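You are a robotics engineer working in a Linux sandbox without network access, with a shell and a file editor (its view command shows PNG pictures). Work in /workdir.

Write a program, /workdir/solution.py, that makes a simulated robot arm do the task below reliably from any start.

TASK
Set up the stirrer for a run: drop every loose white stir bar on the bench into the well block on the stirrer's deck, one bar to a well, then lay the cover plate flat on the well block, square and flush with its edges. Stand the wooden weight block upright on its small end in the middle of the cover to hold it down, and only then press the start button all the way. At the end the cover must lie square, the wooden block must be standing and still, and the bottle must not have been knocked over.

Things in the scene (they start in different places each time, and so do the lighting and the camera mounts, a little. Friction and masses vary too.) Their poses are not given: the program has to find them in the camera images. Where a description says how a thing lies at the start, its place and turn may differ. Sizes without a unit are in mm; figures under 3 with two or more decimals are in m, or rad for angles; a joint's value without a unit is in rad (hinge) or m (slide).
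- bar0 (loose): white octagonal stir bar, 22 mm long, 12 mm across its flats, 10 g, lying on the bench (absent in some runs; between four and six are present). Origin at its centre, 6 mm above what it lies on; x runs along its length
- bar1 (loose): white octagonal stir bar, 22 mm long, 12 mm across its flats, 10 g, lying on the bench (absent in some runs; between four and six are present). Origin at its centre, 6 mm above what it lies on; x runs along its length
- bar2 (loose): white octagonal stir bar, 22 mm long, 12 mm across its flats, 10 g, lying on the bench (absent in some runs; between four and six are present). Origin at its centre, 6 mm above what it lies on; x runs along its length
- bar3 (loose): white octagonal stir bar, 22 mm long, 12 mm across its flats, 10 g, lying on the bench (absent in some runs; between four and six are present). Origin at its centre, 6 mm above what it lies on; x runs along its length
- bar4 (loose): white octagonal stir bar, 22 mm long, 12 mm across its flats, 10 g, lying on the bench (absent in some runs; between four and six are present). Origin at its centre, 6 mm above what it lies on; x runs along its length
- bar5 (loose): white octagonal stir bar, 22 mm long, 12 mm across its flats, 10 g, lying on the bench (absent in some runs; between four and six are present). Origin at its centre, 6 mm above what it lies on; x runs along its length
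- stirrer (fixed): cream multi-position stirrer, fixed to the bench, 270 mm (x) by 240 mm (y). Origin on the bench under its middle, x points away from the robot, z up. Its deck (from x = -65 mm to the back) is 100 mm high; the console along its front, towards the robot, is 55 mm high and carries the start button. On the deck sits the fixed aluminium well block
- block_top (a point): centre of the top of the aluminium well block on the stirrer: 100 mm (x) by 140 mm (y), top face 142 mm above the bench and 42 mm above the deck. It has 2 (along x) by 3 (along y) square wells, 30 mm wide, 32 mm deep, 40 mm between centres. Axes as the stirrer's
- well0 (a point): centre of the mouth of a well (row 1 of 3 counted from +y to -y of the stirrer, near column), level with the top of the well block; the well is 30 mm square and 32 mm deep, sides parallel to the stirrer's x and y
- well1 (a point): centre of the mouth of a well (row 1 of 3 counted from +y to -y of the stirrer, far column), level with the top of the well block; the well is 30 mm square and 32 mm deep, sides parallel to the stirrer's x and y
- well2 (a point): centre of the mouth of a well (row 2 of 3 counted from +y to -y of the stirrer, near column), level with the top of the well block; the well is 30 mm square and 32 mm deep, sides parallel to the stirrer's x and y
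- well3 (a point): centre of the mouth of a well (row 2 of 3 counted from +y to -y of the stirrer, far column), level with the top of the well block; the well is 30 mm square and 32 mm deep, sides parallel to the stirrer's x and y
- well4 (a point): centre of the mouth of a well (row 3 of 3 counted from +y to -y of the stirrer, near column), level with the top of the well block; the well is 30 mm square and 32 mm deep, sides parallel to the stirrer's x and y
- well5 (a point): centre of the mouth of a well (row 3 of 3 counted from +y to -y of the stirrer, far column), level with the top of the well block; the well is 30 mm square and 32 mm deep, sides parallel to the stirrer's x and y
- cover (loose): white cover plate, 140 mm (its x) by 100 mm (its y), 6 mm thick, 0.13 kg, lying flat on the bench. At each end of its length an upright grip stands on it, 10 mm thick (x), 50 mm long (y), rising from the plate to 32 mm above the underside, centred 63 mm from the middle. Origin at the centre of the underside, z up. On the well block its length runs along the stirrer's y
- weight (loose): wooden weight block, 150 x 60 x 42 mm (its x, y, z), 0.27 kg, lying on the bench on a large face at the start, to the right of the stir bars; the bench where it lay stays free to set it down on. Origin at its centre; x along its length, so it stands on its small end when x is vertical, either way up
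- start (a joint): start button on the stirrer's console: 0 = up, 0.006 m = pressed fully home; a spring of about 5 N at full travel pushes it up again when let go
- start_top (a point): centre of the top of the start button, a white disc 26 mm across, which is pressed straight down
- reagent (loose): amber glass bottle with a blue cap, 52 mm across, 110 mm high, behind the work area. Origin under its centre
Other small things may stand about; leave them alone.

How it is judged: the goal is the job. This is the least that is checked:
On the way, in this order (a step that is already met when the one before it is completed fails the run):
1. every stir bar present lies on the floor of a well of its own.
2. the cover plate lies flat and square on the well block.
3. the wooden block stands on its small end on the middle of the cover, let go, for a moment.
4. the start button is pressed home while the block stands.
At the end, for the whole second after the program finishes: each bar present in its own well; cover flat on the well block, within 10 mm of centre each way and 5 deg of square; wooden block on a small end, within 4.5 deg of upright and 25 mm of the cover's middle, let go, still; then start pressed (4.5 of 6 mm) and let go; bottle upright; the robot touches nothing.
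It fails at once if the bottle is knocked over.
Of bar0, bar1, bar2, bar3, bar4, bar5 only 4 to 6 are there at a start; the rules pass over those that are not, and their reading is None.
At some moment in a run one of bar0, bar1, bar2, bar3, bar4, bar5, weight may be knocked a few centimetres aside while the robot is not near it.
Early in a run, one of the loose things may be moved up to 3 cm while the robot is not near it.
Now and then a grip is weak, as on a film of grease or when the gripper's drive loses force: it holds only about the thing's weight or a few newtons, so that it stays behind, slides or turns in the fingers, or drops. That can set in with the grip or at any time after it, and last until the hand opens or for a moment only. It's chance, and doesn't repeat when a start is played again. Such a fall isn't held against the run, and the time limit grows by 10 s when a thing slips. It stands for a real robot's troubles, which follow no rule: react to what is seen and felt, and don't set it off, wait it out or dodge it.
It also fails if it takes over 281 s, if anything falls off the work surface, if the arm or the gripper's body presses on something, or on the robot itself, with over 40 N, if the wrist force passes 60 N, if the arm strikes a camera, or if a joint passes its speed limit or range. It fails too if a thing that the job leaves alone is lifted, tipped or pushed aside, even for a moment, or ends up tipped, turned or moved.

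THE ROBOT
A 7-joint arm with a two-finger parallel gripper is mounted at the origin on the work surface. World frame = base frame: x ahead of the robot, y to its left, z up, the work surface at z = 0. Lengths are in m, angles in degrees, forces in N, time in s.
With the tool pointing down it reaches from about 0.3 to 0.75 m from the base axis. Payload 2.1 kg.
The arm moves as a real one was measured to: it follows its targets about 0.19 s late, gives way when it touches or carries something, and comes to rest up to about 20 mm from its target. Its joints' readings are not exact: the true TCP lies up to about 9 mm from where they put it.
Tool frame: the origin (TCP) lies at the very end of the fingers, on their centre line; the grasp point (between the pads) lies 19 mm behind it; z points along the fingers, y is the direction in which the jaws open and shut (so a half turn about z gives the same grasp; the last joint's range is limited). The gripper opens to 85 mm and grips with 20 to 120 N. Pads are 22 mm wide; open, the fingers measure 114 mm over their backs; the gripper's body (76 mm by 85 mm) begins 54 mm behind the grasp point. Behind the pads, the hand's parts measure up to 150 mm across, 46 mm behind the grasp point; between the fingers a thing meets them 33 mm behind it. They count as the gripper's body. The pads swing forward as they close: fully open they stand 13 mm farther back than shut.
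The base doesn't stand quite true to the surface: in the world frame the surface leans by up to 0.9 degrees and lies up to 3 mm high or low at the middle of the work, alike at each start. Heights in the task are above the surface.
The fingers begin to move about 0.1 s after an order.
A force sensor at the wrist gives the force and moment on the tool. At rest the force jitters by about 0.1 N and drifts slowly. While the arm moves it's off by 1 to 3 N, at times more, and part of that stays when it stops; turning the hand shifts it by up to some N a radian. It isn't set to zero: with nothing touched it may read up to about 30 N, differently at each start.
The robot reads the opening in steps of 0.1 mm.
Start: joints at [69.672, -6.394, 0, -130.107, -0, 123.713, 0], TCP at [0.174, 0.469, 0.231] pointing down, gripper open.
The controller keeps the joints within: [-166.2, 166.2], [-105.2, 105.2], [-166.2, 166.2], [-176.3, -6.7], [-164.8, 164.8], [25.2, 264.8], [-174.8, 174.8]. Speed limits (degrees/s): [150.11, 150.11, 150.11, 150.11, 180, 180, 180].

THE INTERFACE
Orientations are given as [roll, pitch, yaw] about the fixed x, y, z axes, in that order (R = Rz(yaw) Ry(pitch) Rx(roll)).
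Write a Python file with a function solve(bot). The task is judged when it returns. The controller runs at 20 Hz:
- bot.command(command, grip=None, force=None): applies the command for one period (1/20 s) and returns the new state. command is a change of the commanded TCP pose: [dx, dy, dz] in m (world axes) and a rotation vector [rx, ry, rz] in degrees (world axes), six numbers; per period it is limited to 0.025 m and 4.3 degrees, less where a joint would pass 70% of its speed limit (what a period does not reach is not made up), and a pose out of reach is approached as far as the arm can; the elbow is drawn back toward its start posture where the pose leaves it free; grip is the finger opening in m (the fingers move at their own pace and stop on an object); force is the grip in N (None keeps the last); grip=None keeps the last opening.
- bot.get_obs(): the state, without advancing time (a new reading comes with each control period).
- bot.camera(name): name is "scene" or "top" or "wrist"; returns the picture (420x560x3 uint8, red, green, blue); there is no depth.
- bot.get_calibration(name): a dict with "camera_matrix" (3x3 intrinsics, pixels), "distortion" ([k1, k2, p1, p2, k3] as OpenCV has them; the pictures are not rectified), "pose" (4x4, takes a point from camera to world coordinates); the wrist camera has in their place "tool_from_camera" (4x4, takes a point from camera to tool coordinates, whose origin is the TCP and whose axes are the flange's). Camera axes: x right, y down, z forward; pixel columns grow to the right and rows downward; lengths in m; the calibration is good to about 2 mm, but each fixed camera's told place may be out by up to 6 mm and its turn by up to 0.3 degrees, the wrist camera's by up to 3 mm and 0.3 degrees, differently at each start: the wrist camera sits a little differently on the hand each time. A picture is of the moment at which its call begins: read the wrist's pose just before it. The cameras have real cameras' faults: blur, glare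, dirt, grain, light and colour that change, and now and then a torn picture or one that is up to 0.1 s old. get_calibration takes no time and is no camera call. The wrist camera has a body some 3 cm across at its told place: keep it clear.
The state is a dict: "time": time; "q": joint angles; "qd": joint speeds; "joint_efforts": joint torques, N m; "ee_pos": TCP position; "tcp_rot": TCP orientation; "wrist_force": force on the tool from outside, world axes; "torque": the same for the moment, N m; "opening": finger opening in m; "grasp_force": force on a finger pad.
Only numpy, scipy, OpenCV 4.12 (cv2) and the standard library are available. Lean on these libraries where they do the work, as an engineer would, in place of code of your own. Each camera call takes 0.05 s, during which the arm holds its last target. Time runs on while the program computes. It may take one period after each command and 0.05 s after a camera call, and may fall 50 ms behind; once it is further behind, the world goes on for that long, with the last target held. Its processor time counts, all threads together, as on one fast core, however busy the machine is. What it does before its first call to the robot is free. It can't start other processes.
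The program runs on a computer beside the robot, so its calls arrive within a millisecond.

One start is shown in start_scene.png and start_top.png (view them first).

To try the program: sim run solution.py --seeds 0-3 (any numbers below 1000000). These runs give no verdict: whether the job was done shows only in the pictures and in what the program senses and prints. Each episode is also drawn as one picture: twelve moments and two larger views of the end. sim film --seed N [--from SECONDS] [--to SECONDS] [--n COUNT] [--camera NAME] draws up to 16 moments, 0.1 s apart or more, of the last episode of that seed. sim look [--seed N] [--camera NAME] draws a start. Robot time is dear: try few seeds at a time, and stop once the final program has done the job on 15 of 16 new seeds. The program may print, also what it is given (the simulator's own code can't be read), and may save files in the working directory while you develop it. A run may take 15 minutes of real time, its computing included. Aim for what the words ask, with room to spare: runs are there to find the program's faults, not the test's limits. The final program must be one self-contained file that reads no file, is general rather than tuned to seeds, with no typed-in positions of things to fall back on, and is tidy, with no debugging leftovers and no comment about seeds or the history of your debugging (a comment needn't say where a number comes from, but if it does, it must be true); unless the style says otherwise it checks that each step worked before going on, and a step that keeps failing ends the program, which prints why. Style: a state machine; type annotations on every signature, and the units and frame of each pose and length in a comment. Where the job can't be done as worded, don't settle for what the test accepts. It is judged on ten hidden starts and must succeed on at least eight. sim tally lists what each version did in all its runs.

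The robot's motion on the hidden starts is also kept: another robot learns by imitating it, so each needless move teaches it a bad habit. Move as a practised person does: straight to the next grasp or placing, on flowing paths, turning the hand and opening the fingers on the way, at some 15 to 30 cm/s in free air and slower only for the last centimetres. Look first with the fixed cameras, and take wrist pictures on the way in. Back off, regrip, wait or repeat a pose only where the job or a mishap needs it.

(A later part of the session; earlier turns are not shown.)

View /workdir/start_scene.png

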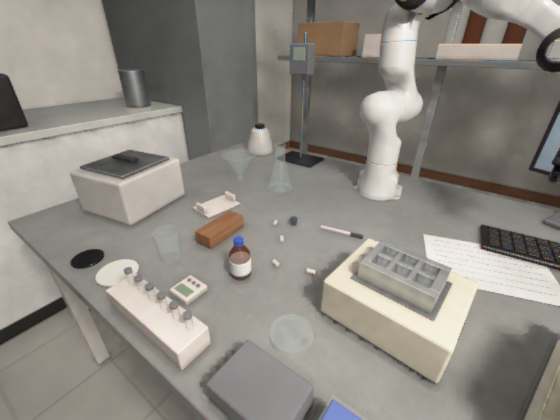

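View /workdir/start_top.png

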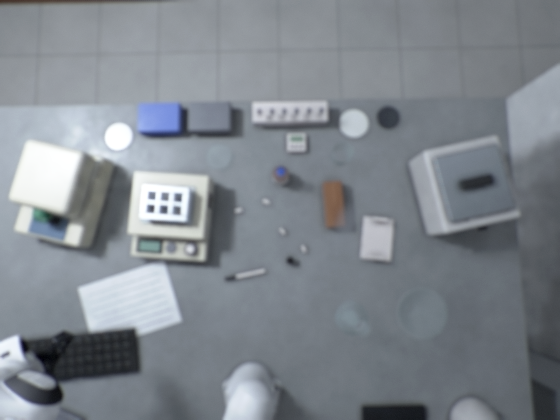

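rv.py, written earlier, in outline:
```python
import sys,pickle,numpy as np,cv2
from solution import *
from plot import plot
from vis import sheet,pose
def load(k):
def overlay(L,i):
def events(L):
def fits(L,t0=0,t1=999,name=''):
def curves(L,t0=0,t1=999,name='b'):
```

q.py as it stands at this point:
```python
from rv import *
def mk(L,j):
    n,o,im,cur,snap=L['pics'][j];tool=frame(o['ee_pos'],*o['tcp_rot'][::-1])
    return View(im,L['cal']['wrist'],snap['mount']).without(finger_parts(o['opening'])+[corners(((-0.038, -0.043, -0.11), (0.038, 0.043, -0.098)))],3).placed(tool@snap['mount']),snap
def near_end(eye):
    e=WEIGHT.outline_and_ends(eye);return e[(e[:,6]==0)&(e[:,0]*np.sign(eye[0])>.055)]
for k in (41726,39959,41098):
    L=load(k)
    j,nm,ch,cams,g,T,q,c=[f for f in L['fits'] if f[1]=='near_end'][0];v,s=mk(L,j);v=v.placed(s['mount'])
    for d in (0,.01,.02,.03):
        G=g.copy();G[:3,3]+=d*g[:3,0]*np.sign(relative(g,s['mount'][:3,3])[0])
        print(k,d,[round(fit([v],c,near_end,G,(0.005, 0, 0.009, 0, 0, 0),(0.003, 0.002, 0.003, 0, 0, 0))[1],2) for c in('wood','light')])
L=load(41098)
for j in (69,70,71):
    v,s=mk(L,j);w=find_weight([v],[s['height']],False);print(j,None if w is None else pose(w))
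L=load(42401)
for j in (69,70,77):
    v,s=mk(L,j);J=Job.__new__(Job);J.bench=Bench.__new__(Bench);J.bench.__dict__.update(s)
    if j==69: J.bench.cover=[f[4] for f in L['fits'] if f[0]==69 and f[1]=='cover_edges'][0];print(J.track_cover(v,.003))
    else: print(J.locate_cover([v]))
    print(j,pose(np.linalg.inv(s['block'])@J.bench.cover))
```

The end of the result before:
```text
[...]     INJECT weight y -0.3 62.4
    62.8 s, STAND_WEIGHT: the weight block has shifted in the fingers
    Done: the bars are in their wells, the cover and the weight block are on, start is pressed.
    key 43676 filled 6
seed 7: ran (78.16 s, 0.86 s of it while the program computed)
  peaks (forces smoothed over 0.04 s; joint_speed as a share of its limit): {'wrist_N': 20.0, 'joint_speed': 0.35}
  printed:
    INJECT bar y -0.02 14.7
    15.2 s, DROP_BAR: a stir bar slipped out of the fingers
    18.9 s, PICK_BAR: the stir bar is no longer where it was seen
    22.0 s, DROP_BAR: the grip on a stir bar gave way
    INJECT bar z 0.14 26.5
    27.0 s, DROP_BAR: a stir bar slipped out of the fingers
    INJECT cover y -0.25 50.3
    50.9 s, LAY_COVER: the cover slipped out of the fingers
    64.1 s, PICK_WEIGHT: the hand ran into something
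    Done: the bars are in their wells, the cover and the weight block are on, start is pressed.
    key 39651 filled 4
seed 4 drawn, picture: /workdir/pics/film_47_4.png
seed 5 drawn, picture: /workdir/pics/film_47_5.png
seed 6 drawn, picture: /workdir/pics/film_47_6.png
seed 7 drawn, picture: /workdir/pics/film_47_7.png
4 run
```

```bash
cd /workdir && cat > q.py <<'E'
from rv import *
for k in (40062,40961,43676,39651):
    L=load(k);print(k);print(' | '.join('%.1f %s'%e for e in L['ev']))
    ii=[i for i,p in enumerate(L['pics']) if p[0]=='wrist' and p[3]=='find_bar']
    last=[i for i,p in enumerate(L['pics']) if p[0]=='wrist' and p[3]=='pick_cover'][0]
    sheet([overlay(L,i) for i in ii],4,'f%d'%k)
E
python3 q.py
```

View /workdir/pics/f40062.png

View /workdir/pics/f40961.png

View /workdir/pics/f43676.png

View /workdir/pics/f39651.png

```text
40062
0.3 enter | 2.6 pick_bar | 2.6 plan (90, 0, 0, 0.0) clr 32 at [0.499 0.02  0.005] | 3.1 plan (90, 0, 0, 0.0) clr 35 at [0.503 0.014 0.005] | 5.4 feel True at [ 0.4984  0.0223 -0.0024] dz 0.4 | 5.7 drop_bar | 6.9 find_bar | 7.3 pick_bar | 7.3 plan (0, 0, 8, 0.0) clr 18 at [0.512 0.056 0.005] | 7.6 plan (0, 0, 8, 0.0) clr 21 at [0.511 0.055 0.005] | 9.3 feel True at [0.5123 0.0545 0.0163] dz 14.9 | 9.3 find_bar | 10.1 pick_bar | 10.1 plan (0, 0, 8, 0.0) clr 21 at [0.511 0.055 0.005] | 10.6 pick_bar | 10.6 plan (0, 0, 0, 0.0) clr 1000 at [0.442 0.004 0.005] | 11.1 plan (0, 0, 0, 0.0) clr 1000 at [0.442 0.005 0.005] | 13.5 feel True at [ 0.4418  0.0091 -0.0023] dz -0.8 | 13.8 drop_bar | 16.8 pick_bar | 16.8 plan (0, 0, 0, 0.0) clr 41 at [ 0.578 -0.002  0.004] | 17.9 plan (0, 0, 0, 0.0) clr 41 at [ 0.578 -0.002  0.004] | 20.1 feel True at [ 0.5749  0.0034 -0.0007] dz 1.8 | 20.4 drop_bar | 23.2 pick_bar | 23.2 plan (0, 0, 0, 0.0) clr 32 at [ 0.581 -0.07   0.006] | 24.4 plan (0, 0, 0, 0.0) clr 33 at [ 0.581 -0.069  0.006] | 26.8 feel True at [ 5.745e-01 -6.020e-02 -3.000e-04] dz 0.4 | 27.1 drop_bar | 29.1 find_bar | 30.7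 pick_bar | 30.7 plan (0, 0, 8, 0.0) clr 22 at [0.508 0.051 0.006] | 31.6 pick_bar | 31.6 plan (0, 0, 0, 0.0) clr 12 at [ 0.6   -0.124  0.006] | 32.9 plan (0, 0, 0, 0.0) clr 12 at [ 0.6   -0.128  0.006] | 35.0 feel True at [ 5.993e-01 -1.240e-01  1.000e-04] dz 0.6 | 35.3 drop_bar | 38.4 pick_bar | 38.4 plan (0, 0, 0, 0.0) clr 61 at [ 0.676 -0.173  0.007] | 40.6 plan (0, 0, 0, 0.0) clr 64 at [ 0.678 -0.179  0.007] | 42.6 feel True at [ 0.6772 -0.1749  0.0013] dz 1.2 | 43.0 drop_bar | 46.5 pick_bar | 46.5 plan (0, 0, 0, 0.0) clr 20 at [0.503 0.063 0.008] | 47.4 pick_bar | 47.4 pick_cover | 48.2 pick_bar | 48.2 plan (0, 0, 0, 0.0) clr 28 at [0.5   0.057 0.008] | 50.5 plan (0, 0, 0, 0.0) clr 26 at [0.498 0.058 0.008] | 53.0 feel True at [ 0.5007  0.0618 -0.0018] dz -3.1 | 53.4 drop_bar | 56.4 pick_bar | 56.4 pick_cover | 60.5 lay_cover | 64.7 feel True at [0.6071 0.1708 0.1489] dz 0.3 | 65.0 pick_weight | 68.8 stand_weight | 70.0 find_weight | 70.4 pick_weight | 73.0 stand_weight | 77.9 feel True at [0.6132 0.2607 0.217 ] dz -1.3 | 78.2 press_start
40961
0.3 enter | 2.6 pick_bar | 2.6 plan (0, -12, 0, 0.0) clr 13 at [0.531 0.06  0.003] | 3.6 plan (0, -20, 0, 0.0) clr 13 at [0.537 0.054 0.003] | 5.9 feel True at [0.5354 0.0641 0.0007] dz 0.1 | 6.2 drop_bar | 9.8 pick_bar | 9.8 plan (90, 0, 0, 0.0) clr 10 at [0.566 0.009 0.003] | 11.1 plan (90, 0, 0, 0.0) clr 10 at [0.566 0.009 0.003] | 13.5 feel True at [ 0.5621  0.0137 -0.0017] dz 2.5 | 13.9 drop_bar | 15.9 find_bar | 17.7 pick_bar | 17.7 plan (0, 0, 0, 0.0) clr 38 at [ 0.534 -0.034  0.006] | 18.6 plan (0, 0, 0, 0.0) clr 38 at [ 0.533 -0.034  0.006] | 20.9 feel True at [ 0.528  -0.0249 -0.0012] dz -0.4 | 21.3 drop_bar | 24.2 pick_bar | 24.2 plan (90, 0, 0, 0.0) clr 27 at [ 0.604 -0.071  0.005] | 25.9 plan (90, 0, 0, 0.0) clr 33 at [ 0.609 -0.077  0.005] | 27.9 feel True at [ 0.6051 -0.0717 -0.0007] dz 1.4 | 28.3 drop_bar | 30.2 find_bar | 31.7 pick_bar | 31.7 plan (0, 0, 0, 0.0) clr 30 at [ 0.636 -0.157  0.007] | 32.9 plan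 (0, 0, 0, 0.0) clr 24 at [ 0.642 -0.167  0.007] | 35.2 feel True at [ 0.6381 -0.1604  0.0008] dz 0.7 | 35.5 drop_bar | 39.0 pick_bar | 39.0 plan (0, 0, 0, 0.0) clr 11 at [0.553 0.033 0.007] | 39.9 plan (0, 0, 0, 0.0) clr 9 at [0.556 0.035 0.007] | 42.7 feel True at [ 0.5526  0.0397 -0.0011] dz -1.8 | 43.0 drop_bar | 45.5 pick_bar | 45.5 pick_cover | 50.4 lay_cover | 51.4 find_cover | 51.8 pick_cover | 54.4 lay_cover | 60.1 feel True at [0.6165 0.3143 0.1503] dz 2.0 | 60.4 pick_weight | 64.9 stand_weight | 69.9 feel True at [0.6086 0.2719 0.2137] dz -4.8 | 70.3 press_start
43676
0.3 enter | 2.6 pick_bar | 2.6 plan (0, 0, 0, 0.0) clr 18 at [0.629 0.026 0.004] | 3.2 plan (0, 0, 0, 0.0) clr 25 at [0.634 0.024 0.004] | 5.3 feel True at [6.309e-01 2.980e-02 1.000e-04] dz 2.9 | 5.7 drop_bar | 7.8 find_bar | 9.6 pick_bar | 9.6 plan (0, 0, 0, 0.0) clr 37 at [ 0.515 -0.006  0.007] | 10.3 plan (0, 0, 0, 0.0) clr 37 at [ 0.514 -0.006  0.007] | 12.6 feel True at [ 0.5078  0.0022 -0.0014] dz -1.3 | 12.9 drop_bar | 15.8 pick_bar | 15.8 plan (0, 0, 0, 0.0) clr 1000 at [ 0.44  -0.023  0.005] | 17.3 plan (0, 0, 0, 0.0) clr 1000 at [ 0.442 -0.024  0.005] | 19.4 feel True at [ 0.4378 -0.019  -0.0023] dz -1.0 | 19.8 drop_bar | 21.8 find_bar | 23.6 pick_bar | 23.6 plan (270, 0, 0, 0.0) clr 11 at [ 0.56  -0.092  0.004] | 24.8 plan (270, 0, 0, 0.0) clr 10 at [ 0.562 -0.097  0.004] | 27.3 feel True at [ 0.5592 -0.0884 -0.0015] dz 1.9 | 27.6 drop_bar | 30.7 pick_bar | 30.7 plan (0, 0, 0, 0.0) clr 26 at [ 0.55  -0.168  0.006] | 32.6 plan (0, 0, 0, 0.0) clr 26 at [ 0.551 -0.17   0.006] | 34.7 feel True at [ 5.475e-01 -1.643e-01 -1.000e-04] dz 0.3 | 35.0 drop_bar | 38.5 pick_bar | 38.5 plan (90, 0, 0, 0.0) clr 11 at [ 0.66  -0.181  0.007] | 40.1 plan (90, 0, 0, 0.0) clr 9 at [ 0.662 -0.183  0.007] | 42.7 feel True at [ 6.560e-01 -1.777e-01 -1.000e-04] dz 1.1 | 43.1 drop_bar | 46.7 pick_bar | 46.7 pick_cover | 50.9 lay_cover | 55.9 feel True at [0.602  0.2909 0.1501] dz -0.8 | 56.2 pick_weight |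 60.5 stand_weight | 62.8 find_weight | 70.3 feel True at [ 0.6695 -0.2647  0.004 ] dz 1.9 | 74.5 find_cover | 82.2 pick_weight | 85.7 stand_weight | 89.9 feel True at [0.5918 0.2525 0.2105] dz -0.7 | 90.3 press_start
39651
0.3 enter | 2.5 pick_bar | 2.5 plan (270, 0, 0, 0.0) clr 21 at [0.546 0.018 0.004] | 3.1 plan (270, 0, 0, 0.0) clr 18 at [0.547 0.015 0.004] | 5.2 feel True at [ 0.5445  0.0179 -0.0019] dz 2.0 | 5.6 drop_bar | 9.1 pick_bar | 9.1 plan (0, 0, 0, 0.0) clr 47 at [0.48  0.021 0.006] | 10.3 plan (0, 0, 0, 0.0) clr 49 at [0.48  0.021 0.006] | 12.7 feel True at [ 0.4731  0.0279 -0.002 ] dz -1.0 | 13.0 drop_bar | 15.2 find_bar | 17.1 pick_bar | 17.1 plan (0, 0, 0, 0.0) clr 23 at [ 0.692 -0.087  0.005] | 18.1 plan (0, 0, 0, 0.0) clr 11 at [ 0.69  -0.085  0.005] | 18.9 find_bar | 19.2 pick_bar | 19.2 plan (0, 0, 0, 0.0) clr 11 at [ 0.69  -0.085  0.005] | 19.5 plan (0, 12, 0, 0.0) clr 20 at [ 0.676 -0.073  0.005] | 21.5 feel True at [ 0.6737 -0.0693  0.0015] dz 1.2 | 21.8 drop_bar | 22.0 find_bar | 23.6 pick_bar | 23.6 plan (0, 12, 0, 0.0) clr 18 at [ 0.674 -0.07   0.006] | 23.9 plan (0, 12, 0, 0.0) clr 18 at [ 0.675 -0.07   0.006] | 25.3 feel True at [ 0.6745 -0.0694  0.0014] dz -0.0 | 25.7 drop_bar | 27.0 find_bar | 29.0 pick_bar | 29.0 plan (0, 12, 0, 0.0) clr 15 at [ 0.656 -0.083  0.006] | 29.3 plan (0, 12, 0, 0.0) clr 15 at [ 0.656 -0.083  0.006] | 31.7 feel True at [ 0.653  -0.0769  0.0012] dz -0.0 | 32.0 drop_bar | 35.5 pick_bar | 35.5 plan (0, 0, 0, 0.0) clr 1000 at [ 0.498 -0.122  0.005] | 37.1 plan (0, 0, 0, 0.0) clr 1000 at [ 0.494 -0.129  0.005] | 39.4 feel True at [ 0.4883 -0.1262 -0.0013] dz -0.0 | 39.7 drop_bar | 43.1 pick_bar | 43.1 plan (0, 0, 0, 0.0) clr 22 at [ 0.542 -0.11   0.006] | 44.5 pick_bar | 44.5 pick_cover | 47.8 lay_cover | 50.9 find_cover | 53.0 pick_cover | 55.8 lay_cover | 59.6 feel True at [0.6079 0.3174 0.1513] dz 5.1 | 59.9 pick_weight | 64.1 find_weight | 64.6 pick_weight | 66.5 stand_weight | 71.0 feel True at [0.5995 0.2796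 0.2126] dz -2.3 | 71.4 press_start
```

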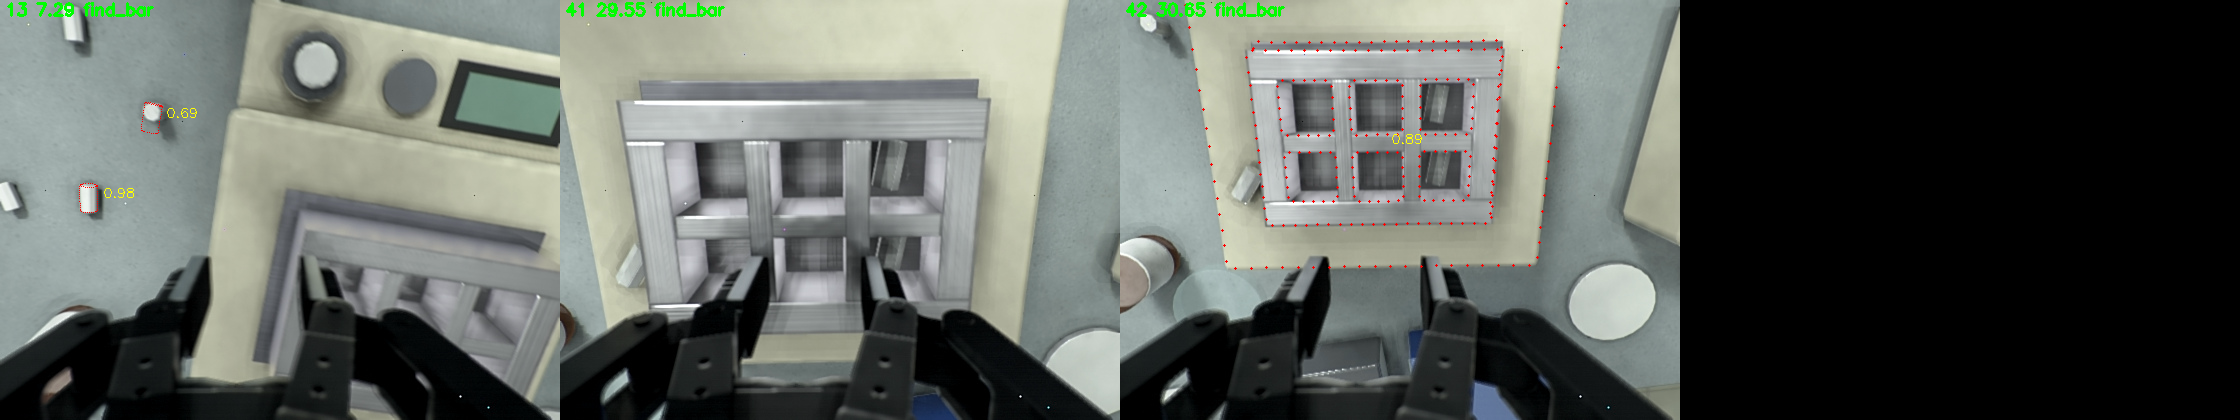

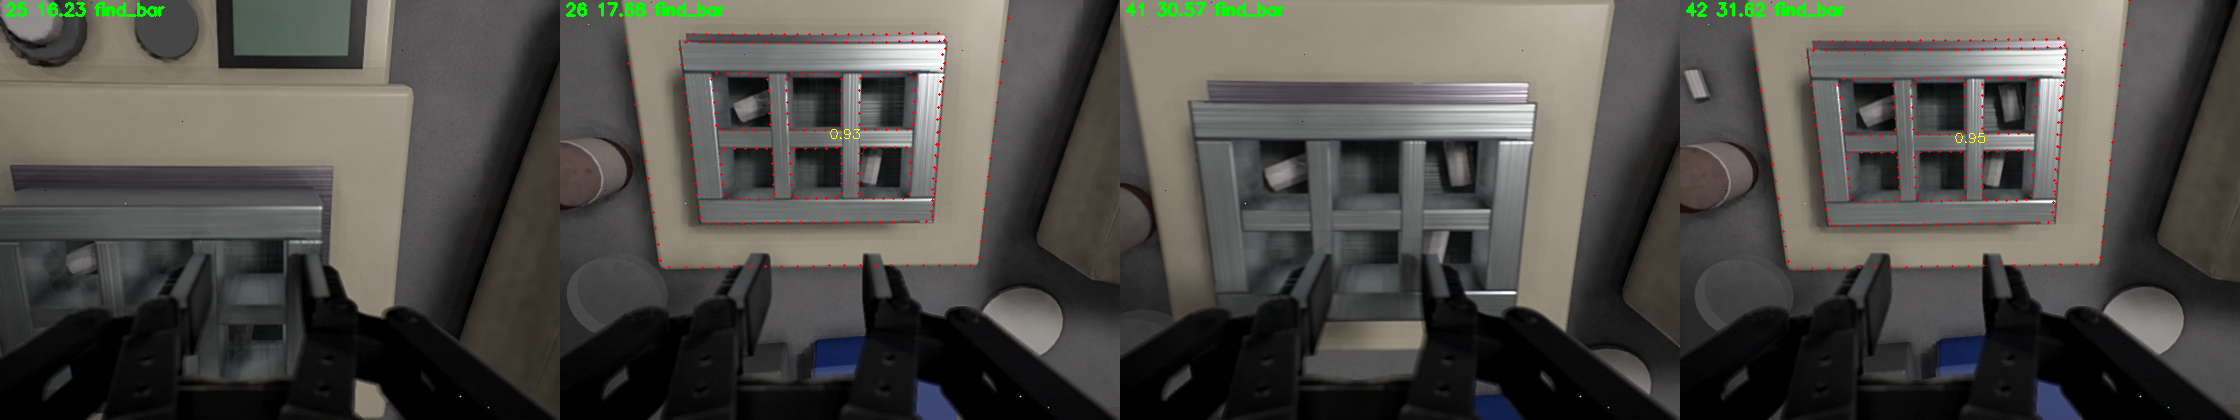

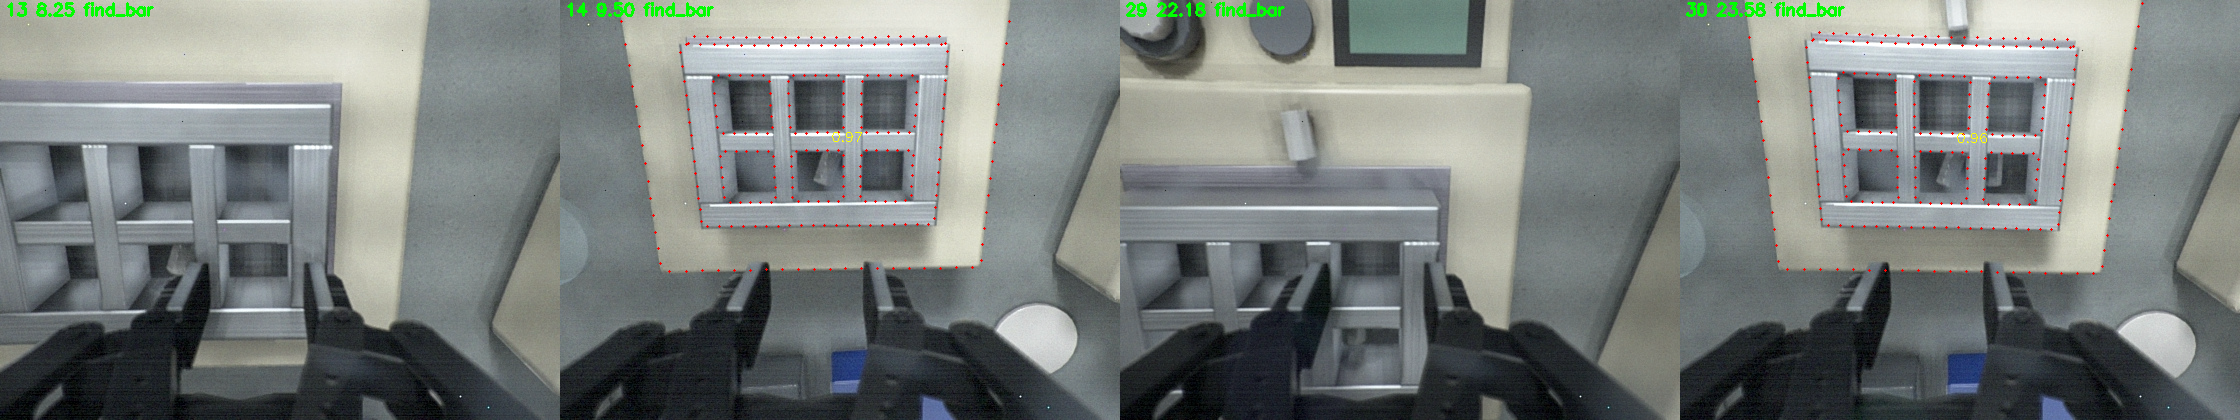

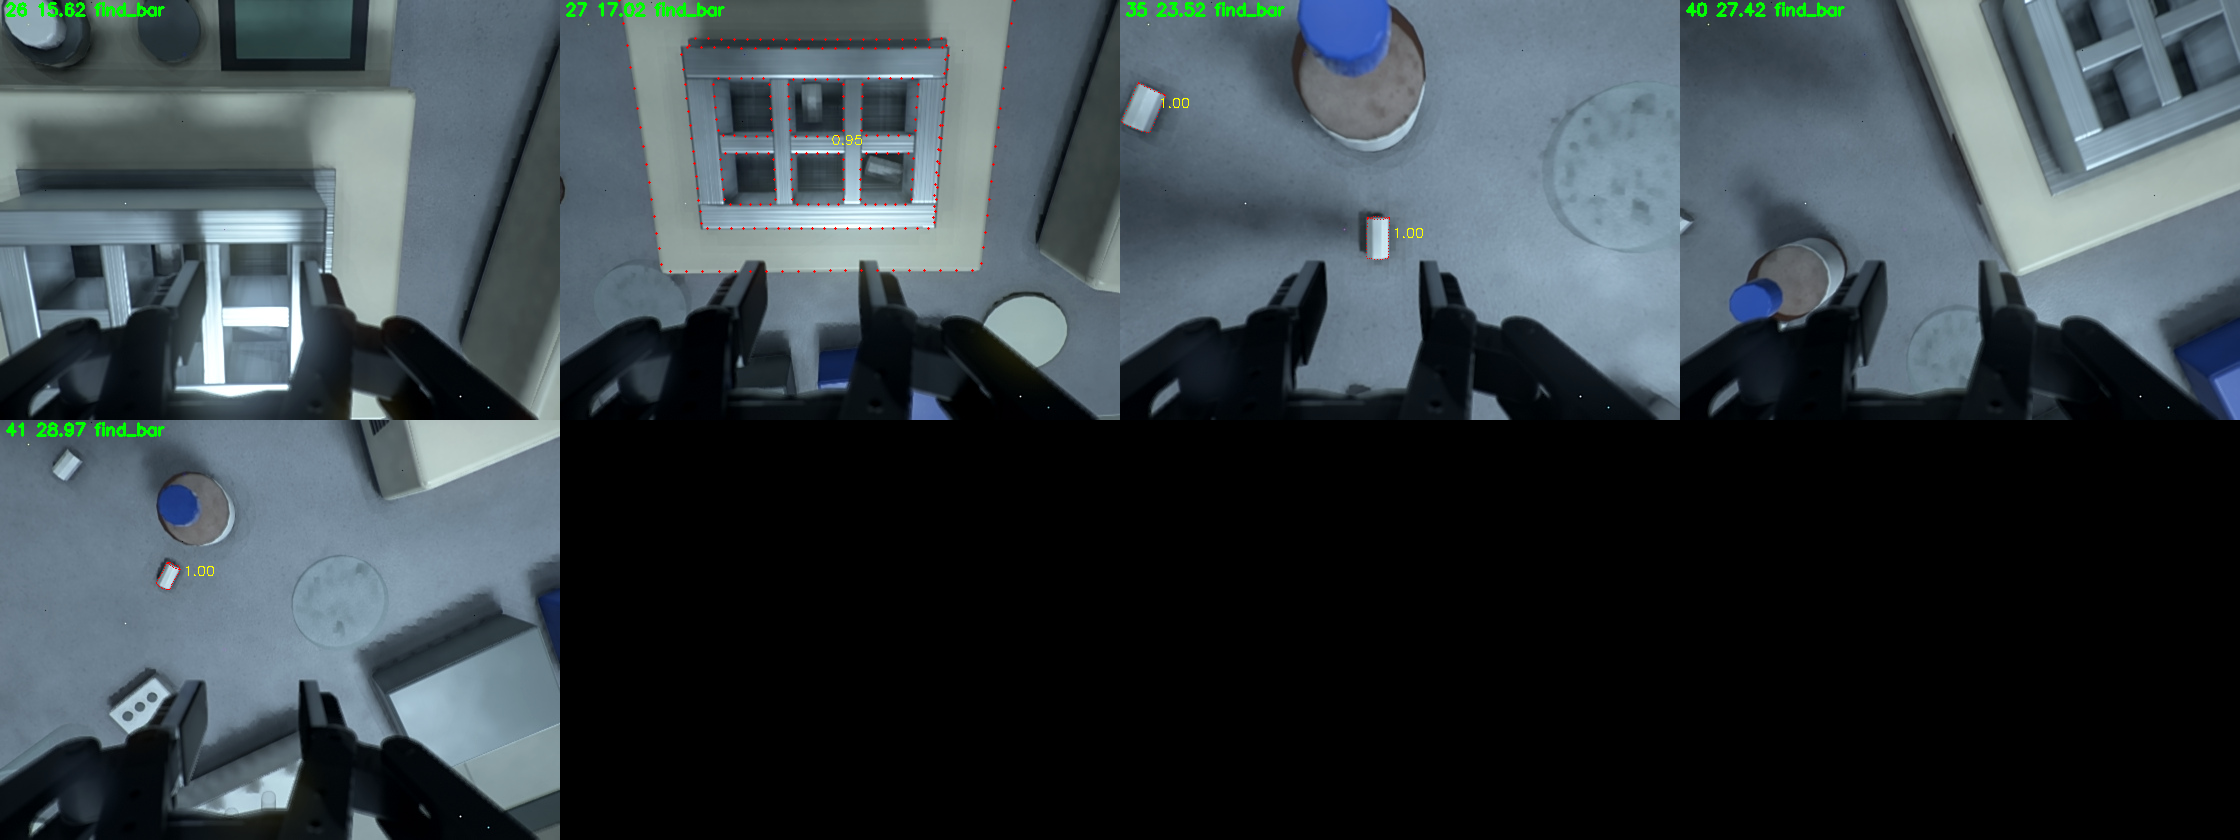

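```bash
cd /workdir && cat > q.py <<'E'
from rv import *
L=load(39651);fits(L,59,67);show(L,42.5,66.6,name='a',sc=.65,n=5)
L=load(43676);print();fits(L,59,83);show(L,59,83,cams=('wrist','top','scene'),name='c',sc=.65,n=5)
E
python3 q.py | cut -c1-150 | awk '!/locate_cover/'
```

View /workdir/pics/a.png

View /workdir/pics/c.png

```text
78 59.89 track_stirrer stirrer_edges [600.9 255.1 136.6  -5.    0.4   0.1] d [-0.2  0.  -0.2  0.1  0.4  0.2] 0.96
78 59.89 track_cover cover_edges [602.8 254.  139.2  85.    0.4  -0.2] d [ 0.7 -0.5 -3.1 -0.1  0.   0.3] 0.99
79 62.39 track_weight outline_and_ends [ 594.1 -318.7   17.7  -33.    -0.2   -0. ] d [ 0.8 -4.7 -1.2 -0.1 -0.1  0.9] 0.90
80 62.89 track_weight outline_and_ends [ 591.8 -330.8   11.3  -33.3   -0.5   -0.1] d [ -2.3 -12.1  -6.4  -0.2  -0.2  -0.3] 0.96
81 63.64 track_weight outline_and_ends [ 599.8 -320.2   13.1  -33.1   -0.5   -0.1] d [ 8.  10.5  1.8 -0.  -0.1  0.2] 0.71
82 64.54 find_weight outline [ 609.8 -311.6   20.5  142.4    0.     0. ] d [  2.  -13.9   0.    0.    0.    0.2] 0.94
82 64.54 track_weight outline_and_ends [ 609.9 -311.6   18.1  142.2    0.1    0. ] d [ 0.1  0.  -2.4 -0.1 -0.  -0.2] 0.86
83 64.99 track_weight outline_and_ends [ 610.  -312.1   19.3  141.8    0.7    0.1] d [ 0.1 -0.6  1.3 -0.5 -0.4 -0.4] 0.92
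84 65.04 track_weight outline_and_ends [ 609.8 -312.1   19.3  141.8    1.1    0.3] d [-0.1  0.  -0.1 -0.4 -0.3  0. ] 0.94
85 65.54 track_weight outline_and_ends [ 610.2 -311.9   18.8  142.1    1.4    0.4] d [ 0.4  0.1 -0.5 -0.2 -0.1  0.3] 0.98
86 66.14 track_weight outline_and_ends [ 610.1 -311.2   19.3  142.     1.5    0.5] d [-0.1  0.7  0.5 -0.2 -0.1 -0.1] 0.92

72 59.68 track_weight outline_and_ends [ 663.6 -262.5   19.1  -21.    -0.5   -0.3] d [-0.   2.7  0.6 -0.2 -0.2 -0.3] 0.97
73 60.18 track_weight outline_and_ends [ 663.4 -261.9   19.6  -21.1   -0.7   -0.4] d [-0.2  0.6  0.5 -0.2 -0.2 -0.1] 0.97
74 62.73 check_weight_hold near_end [  0.8  -0.4 -11.4  -0.  -15.  180. ] d [ 1.5 -0.4  0.3  0.   0.   0. ] 0.03
74 62.73 check_weight_hold near_end [ -3.8  -1.1 -12.1  -0.  -15.  180. ] d [-3.2 -1.1 -0.3  0.   0.   0. ] 0.23
75 62.78 check_weight_hold near_end [ -3.6   0.  -14.2  -0.  -15.  180. ] d [-3.   0.  -2.5  0.   0.   0. ] 0.05
75 62.78 check_weight_hold near_end [ -2.3  -0.3 -17.8  -0.  -15.  180. ] d [-1.7 -0.3 -6.   0.   0.   0. ] 0.27
76 71.68 find_weight outline [ 617.3 -132.4   22.6  167.5    0.     0. ] d [1.3 4.6 0.  0.  0.  0. ] 0.00
82 74.48 find_weight outline [501.1  20.1  31.6 -55.8   0.   90. ] d [ 6.1  3.2  0.  -0.   0.   2.2] 0.73
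82 74.48 find_weight outline [496.1  17.6  22.6 -58.6   0.    0. ] d [ 0.7 -0.1  0.   0.   0.  -0.5] 0.92
82 74.48 find_weight cover_edges [602.4 221.4 145.7  86.    0.4  -0.2] d [ 4.1 -6.8  0.  -0.  -0.  -1.1] 0.82
83 76.99 find_cover cover_edges [643.4 242.9   1.6 -92.6   0.    0. ] d [-8.3 19.   0.   0.   0.  -8.5] 0.39
83 76.99 find_cover cover_edges [665.7 130.    1.6  58.4   0.    0. ] d [ 4.3  0.4  0.   0.   0.  -1.6] 0.16
83 76.99 find_cover cover_edges [680.1 128.8   1.6  66.5   0.    0. ] d [14.7 -5.1  0.   0.   0.   0.5] 0.22
83 76.99 find_cover cover_edges [609.8 204.3 140.1 -59.2   0.    0. ] d [11.5  0.2  0.   0.   0.  -5.2] 0.17
83 76.99 find_cover cover_edges [602.7 201.7 140.1 -65.9   0.    0. ] d [ 8.7 -1.5  0.   0.   0.  -5.9] 0.19
83 76.99 find_cover cover_edges [600.4 203.1 140.1 -49.6   0.    0. ] d [ 1.2  2.6  0.   0.   0.  -1.6] 0.15
89 79.76 find_cover cover_edges [664.5 -12.3   1.6 -56.2   0.    0. ] d [-2.4 -7.1  0.   0.   0.   9.7] 0.22
89 79.76 find_cover cover_edges [668.5 -19.1   1.6 -47.5   0.    0. ] d [ -4.9 -10.9   0.    0.    0.    6.5] 0.31
89 79.76 find_cover cover_edges [671.  -18.2   1.6 -53.3   0.    0. ] d [-3.9 -9.4  0.   0.   0.   6.7] 0.28
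89 79.76 find_cover cover_edges [599.5 237.4 140.1  87.6   0.    0. ] d [ -3.9 -10.4   0.    0.    0.    9.6] 0.72
89 79.76 find_cover cover_edges [599.5 237.1 140.1 -92.1   0.    0. ] d [ -0.5 -10.9   0.    0.    0.   -2.1] 0.71
89 79.76 find_cover cover_edges [599.4 237.1 140.1 -91.8   0.    0. ] d [-1.6 -9.7  0.   0.   0.  -7.8] 0.71
90 82.17 find_cover cover_edges [645.1 225.5   1.6  87.3   0.    0. ] d [-0.2  1.8  0.   0.   0.   3.3] 0.34
90 82.17 find_cover cover_edges [645.  225.4   1.6 -92.7   0.    0. ] d [ 0.8  6.2  0.   0.   0.  -8.6] 0.35
90 82.17 find_cover cover_edges [644.6 216.2   1.6 -92.8   0.    0. ] d [-3.4 -3.8  0.   0.   0.  -2.8] 0.34
90 82.17 find_cover cover_edges [601.2 244.2 140.1  87.    0.    0. ] d [  7.3 -14.1   0.    0.    0.   14.9] 0.63
90 82.17 find_cover cover_edges [607.4 250.  140.1  57.6   0.    0. ] d [ 9.8 -8.9  0.   0.   0.  -2.4] 0.20
90 82.17 find_cover cover_edges [592.9 246.  140.1  73.9   0.    0. ] d [ -0.8 -11.8   0.    0.    0.    7.9] 0.24
90 82.17 track_stirrer stirrer_edges [597.3 223.9 135.9  -2.3  -0.1  -0.1] d [ 0.4 -4.6 -4.1 -0.1 -0.1 -0. ] 0.97
```

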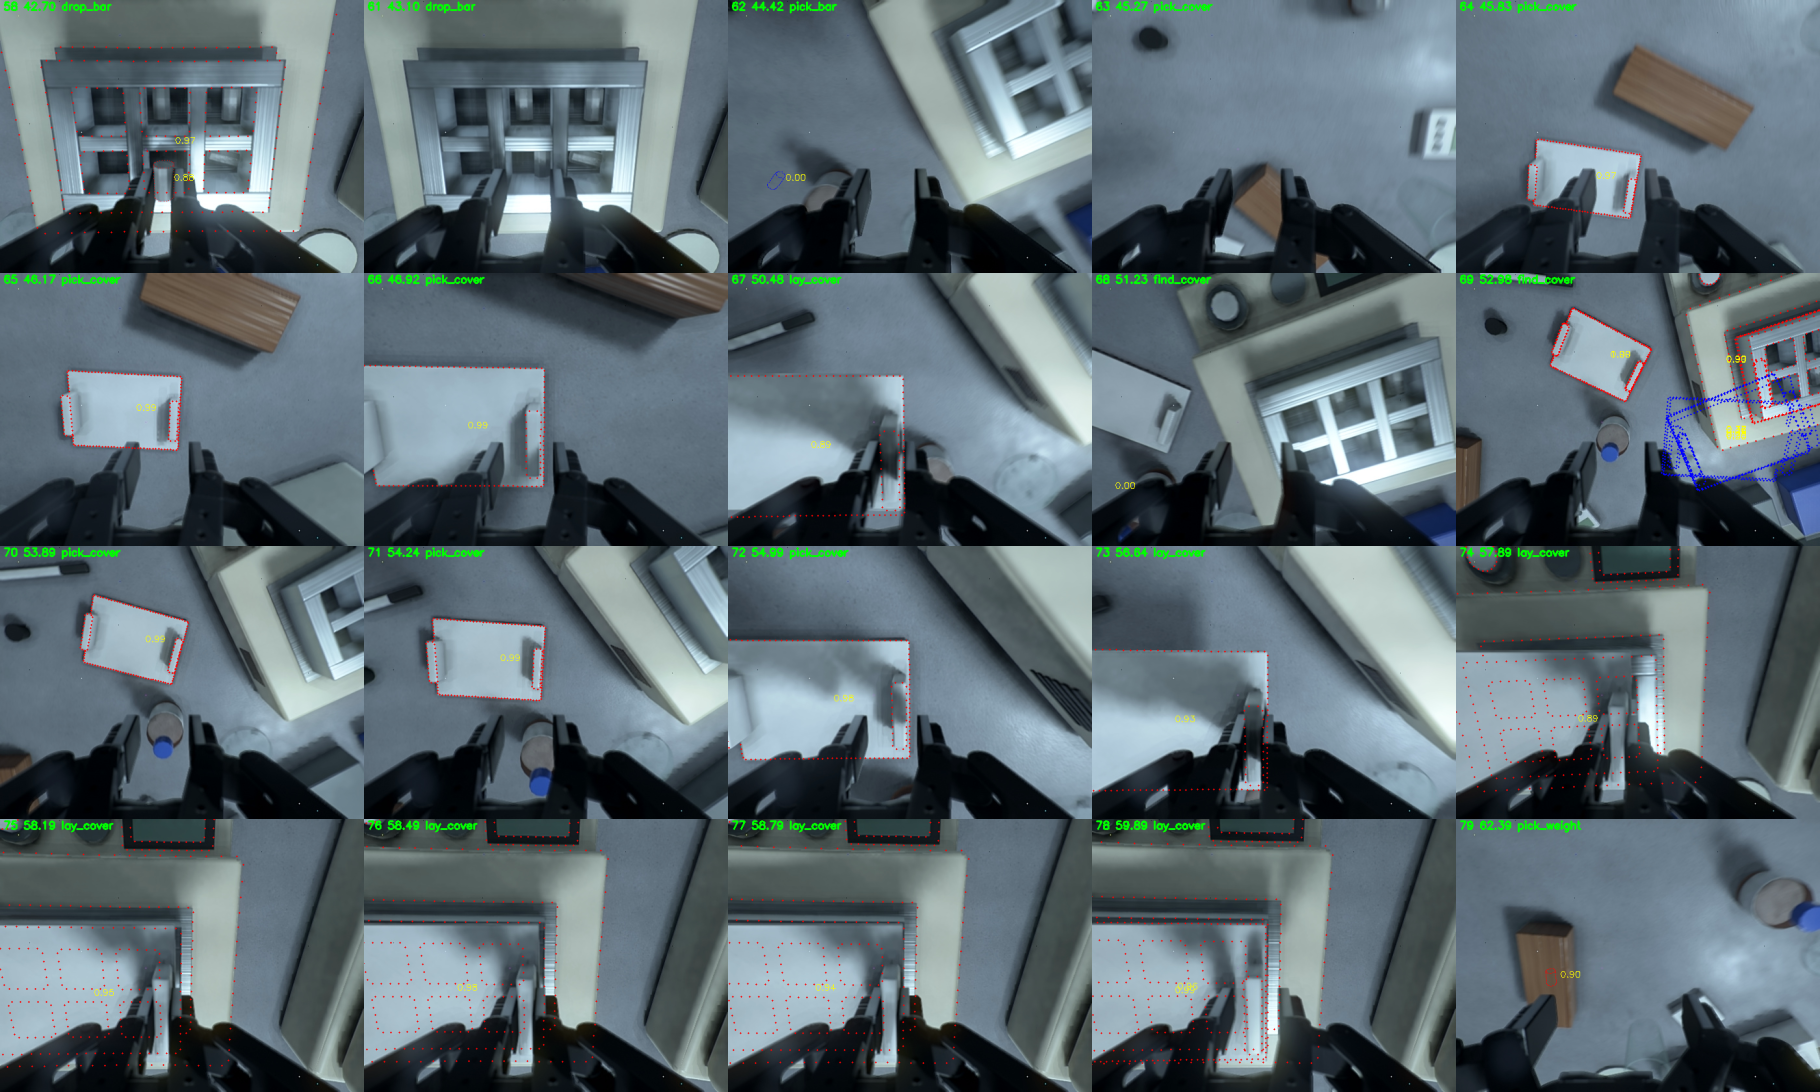

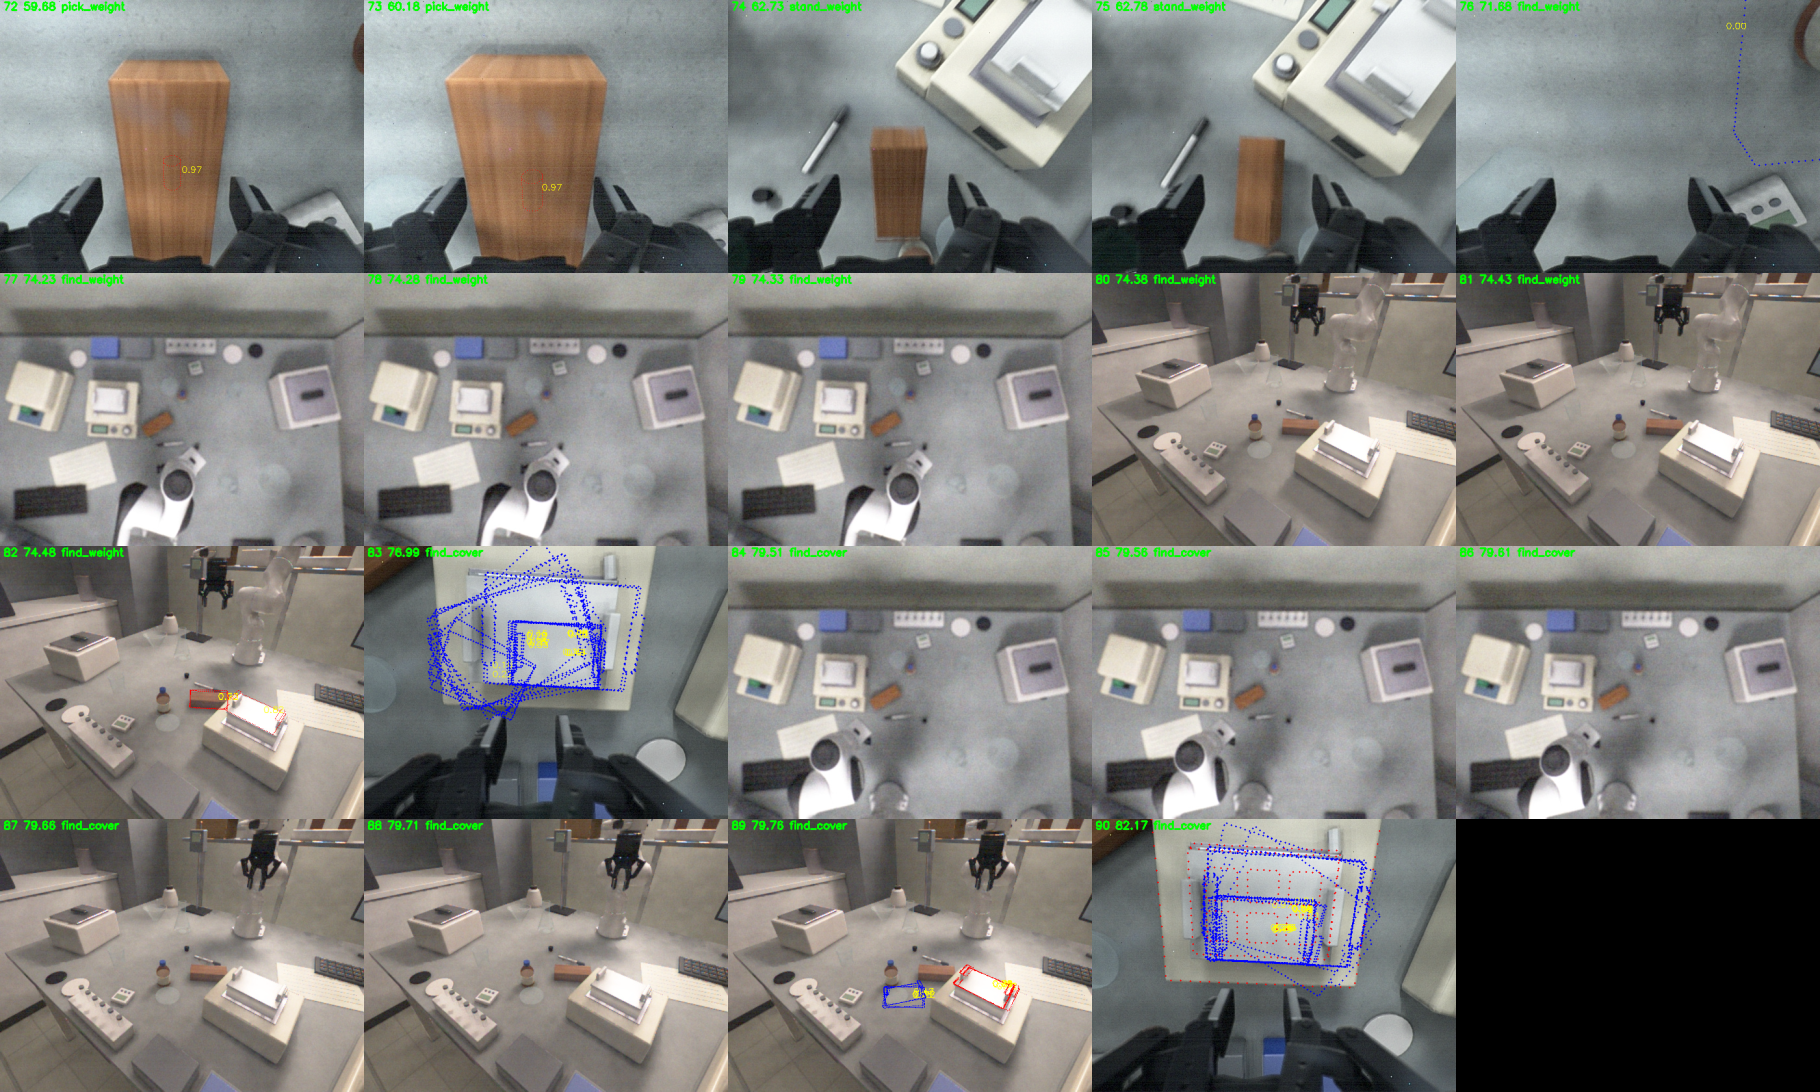

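```bash
cd /workdir && cat >> rv.py <<'E'
def mk(L,j):
    n,o,im,cur,snap=L['pics'][j];tool=frame(o['ee_pos'],*o['tcp_rot'][::-1])
    return View(im,L['cal']['wrist'],snap['mount']).without(finger_parts(o['opening'])+[corners(((-0.038, -0.043, -0.11), (0.038, 0.043, -0.098)))],3).placed(tool@snap['mount']),snap
E
mkdir -p keep; cp data/r_{40062,40961,43676,39651}.pkl keep/
cat > q.py <<'E'
from rv import *
out=[];D=[]
for k,js in ((40062,(41,42)),(40961,(26,41,42)),(43676,(14,30)),(39651,(27,61))):
    L=load(k)
    for j in js+tuple(i for i,p in enumerate(L['pics']) if p[3]=='enter')[-1:]:
        v,s=mk(L,j);b=Bench.__new__(Bench);b.__dict__.update(s)
        if L['pics'][j][3]=='enter':
            s=L['pics'][j+1][4];b.__dict__.update(s);v=v.placed(v.camera@np.linalg.inv(L['pics'][j][4]['mount'])@s['mount'])
        B=b.track_stirrer(v,.015);b.block=B;D.append((k,j,v,B))
        print(k,j,b.well_contents(v).round(2))
        g=np.stack(np.meshgrid(np.arange(-.065,.065,.0004),np.arange(-.04,.04,.0004)),-1)
        P=np.dstack([g[...,1],g[...,0],np.full(g.shape[:2],-.024)])
        im=sample(v.light,v.project(apply(B,P)));im=np.uint8(np.clip((im-3.8)*150,0,255));im=cv2.cvtColor(im,cv2.COLOR_GRAY2RGB)
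        cv2.putText(im,f'{k} {j}',(2,12),0,.45,(255,0,0));out.append(cv2.resize(im,None,fx=1.5,fy=1.5))
sheet(out,4,'a');pickle.dump(D,open('keep/wells.pkl','wb'))
E
python3 q.py
```

View /workdir/pics/a.png

```text
40062 41 [0.47 0.55 0.38 0.56 0.58 0.79]
40062 42 [0.46 0.53 0.31 0.44 0.5  0.55]
40062 8 [0.   0.06 0.   0.12 0.   0.17]
40961 26 [1.3  0.99 0.81 0.95 0.69 1.53]
40961 41 [1.36 1.18 0.75 0.86 0.43 1.44]
40961 42 [1.32 1.17 0.8  0.97 0.68 1.51]
40961 8 [0.56 0.71 0.72 0.78 0.77 0.68]
43676 14 [0.2  0.23 0.53 0.38 0.33 0.5 ]
43676 30 [0.47 0.23 0.58 0.42 0.28 0.49]
43676 8 [0.13 0.1  0.19 0.21 0.2  0.27]
39651 27 [0.58 0.33 0.21 0.8  0.23 0.3 ]
39651 61 [0.59 0.88 0.58 0.99 0.33 0.47]
39651 8 [0.   0.08 0.   0.06 0.   0.19]
```

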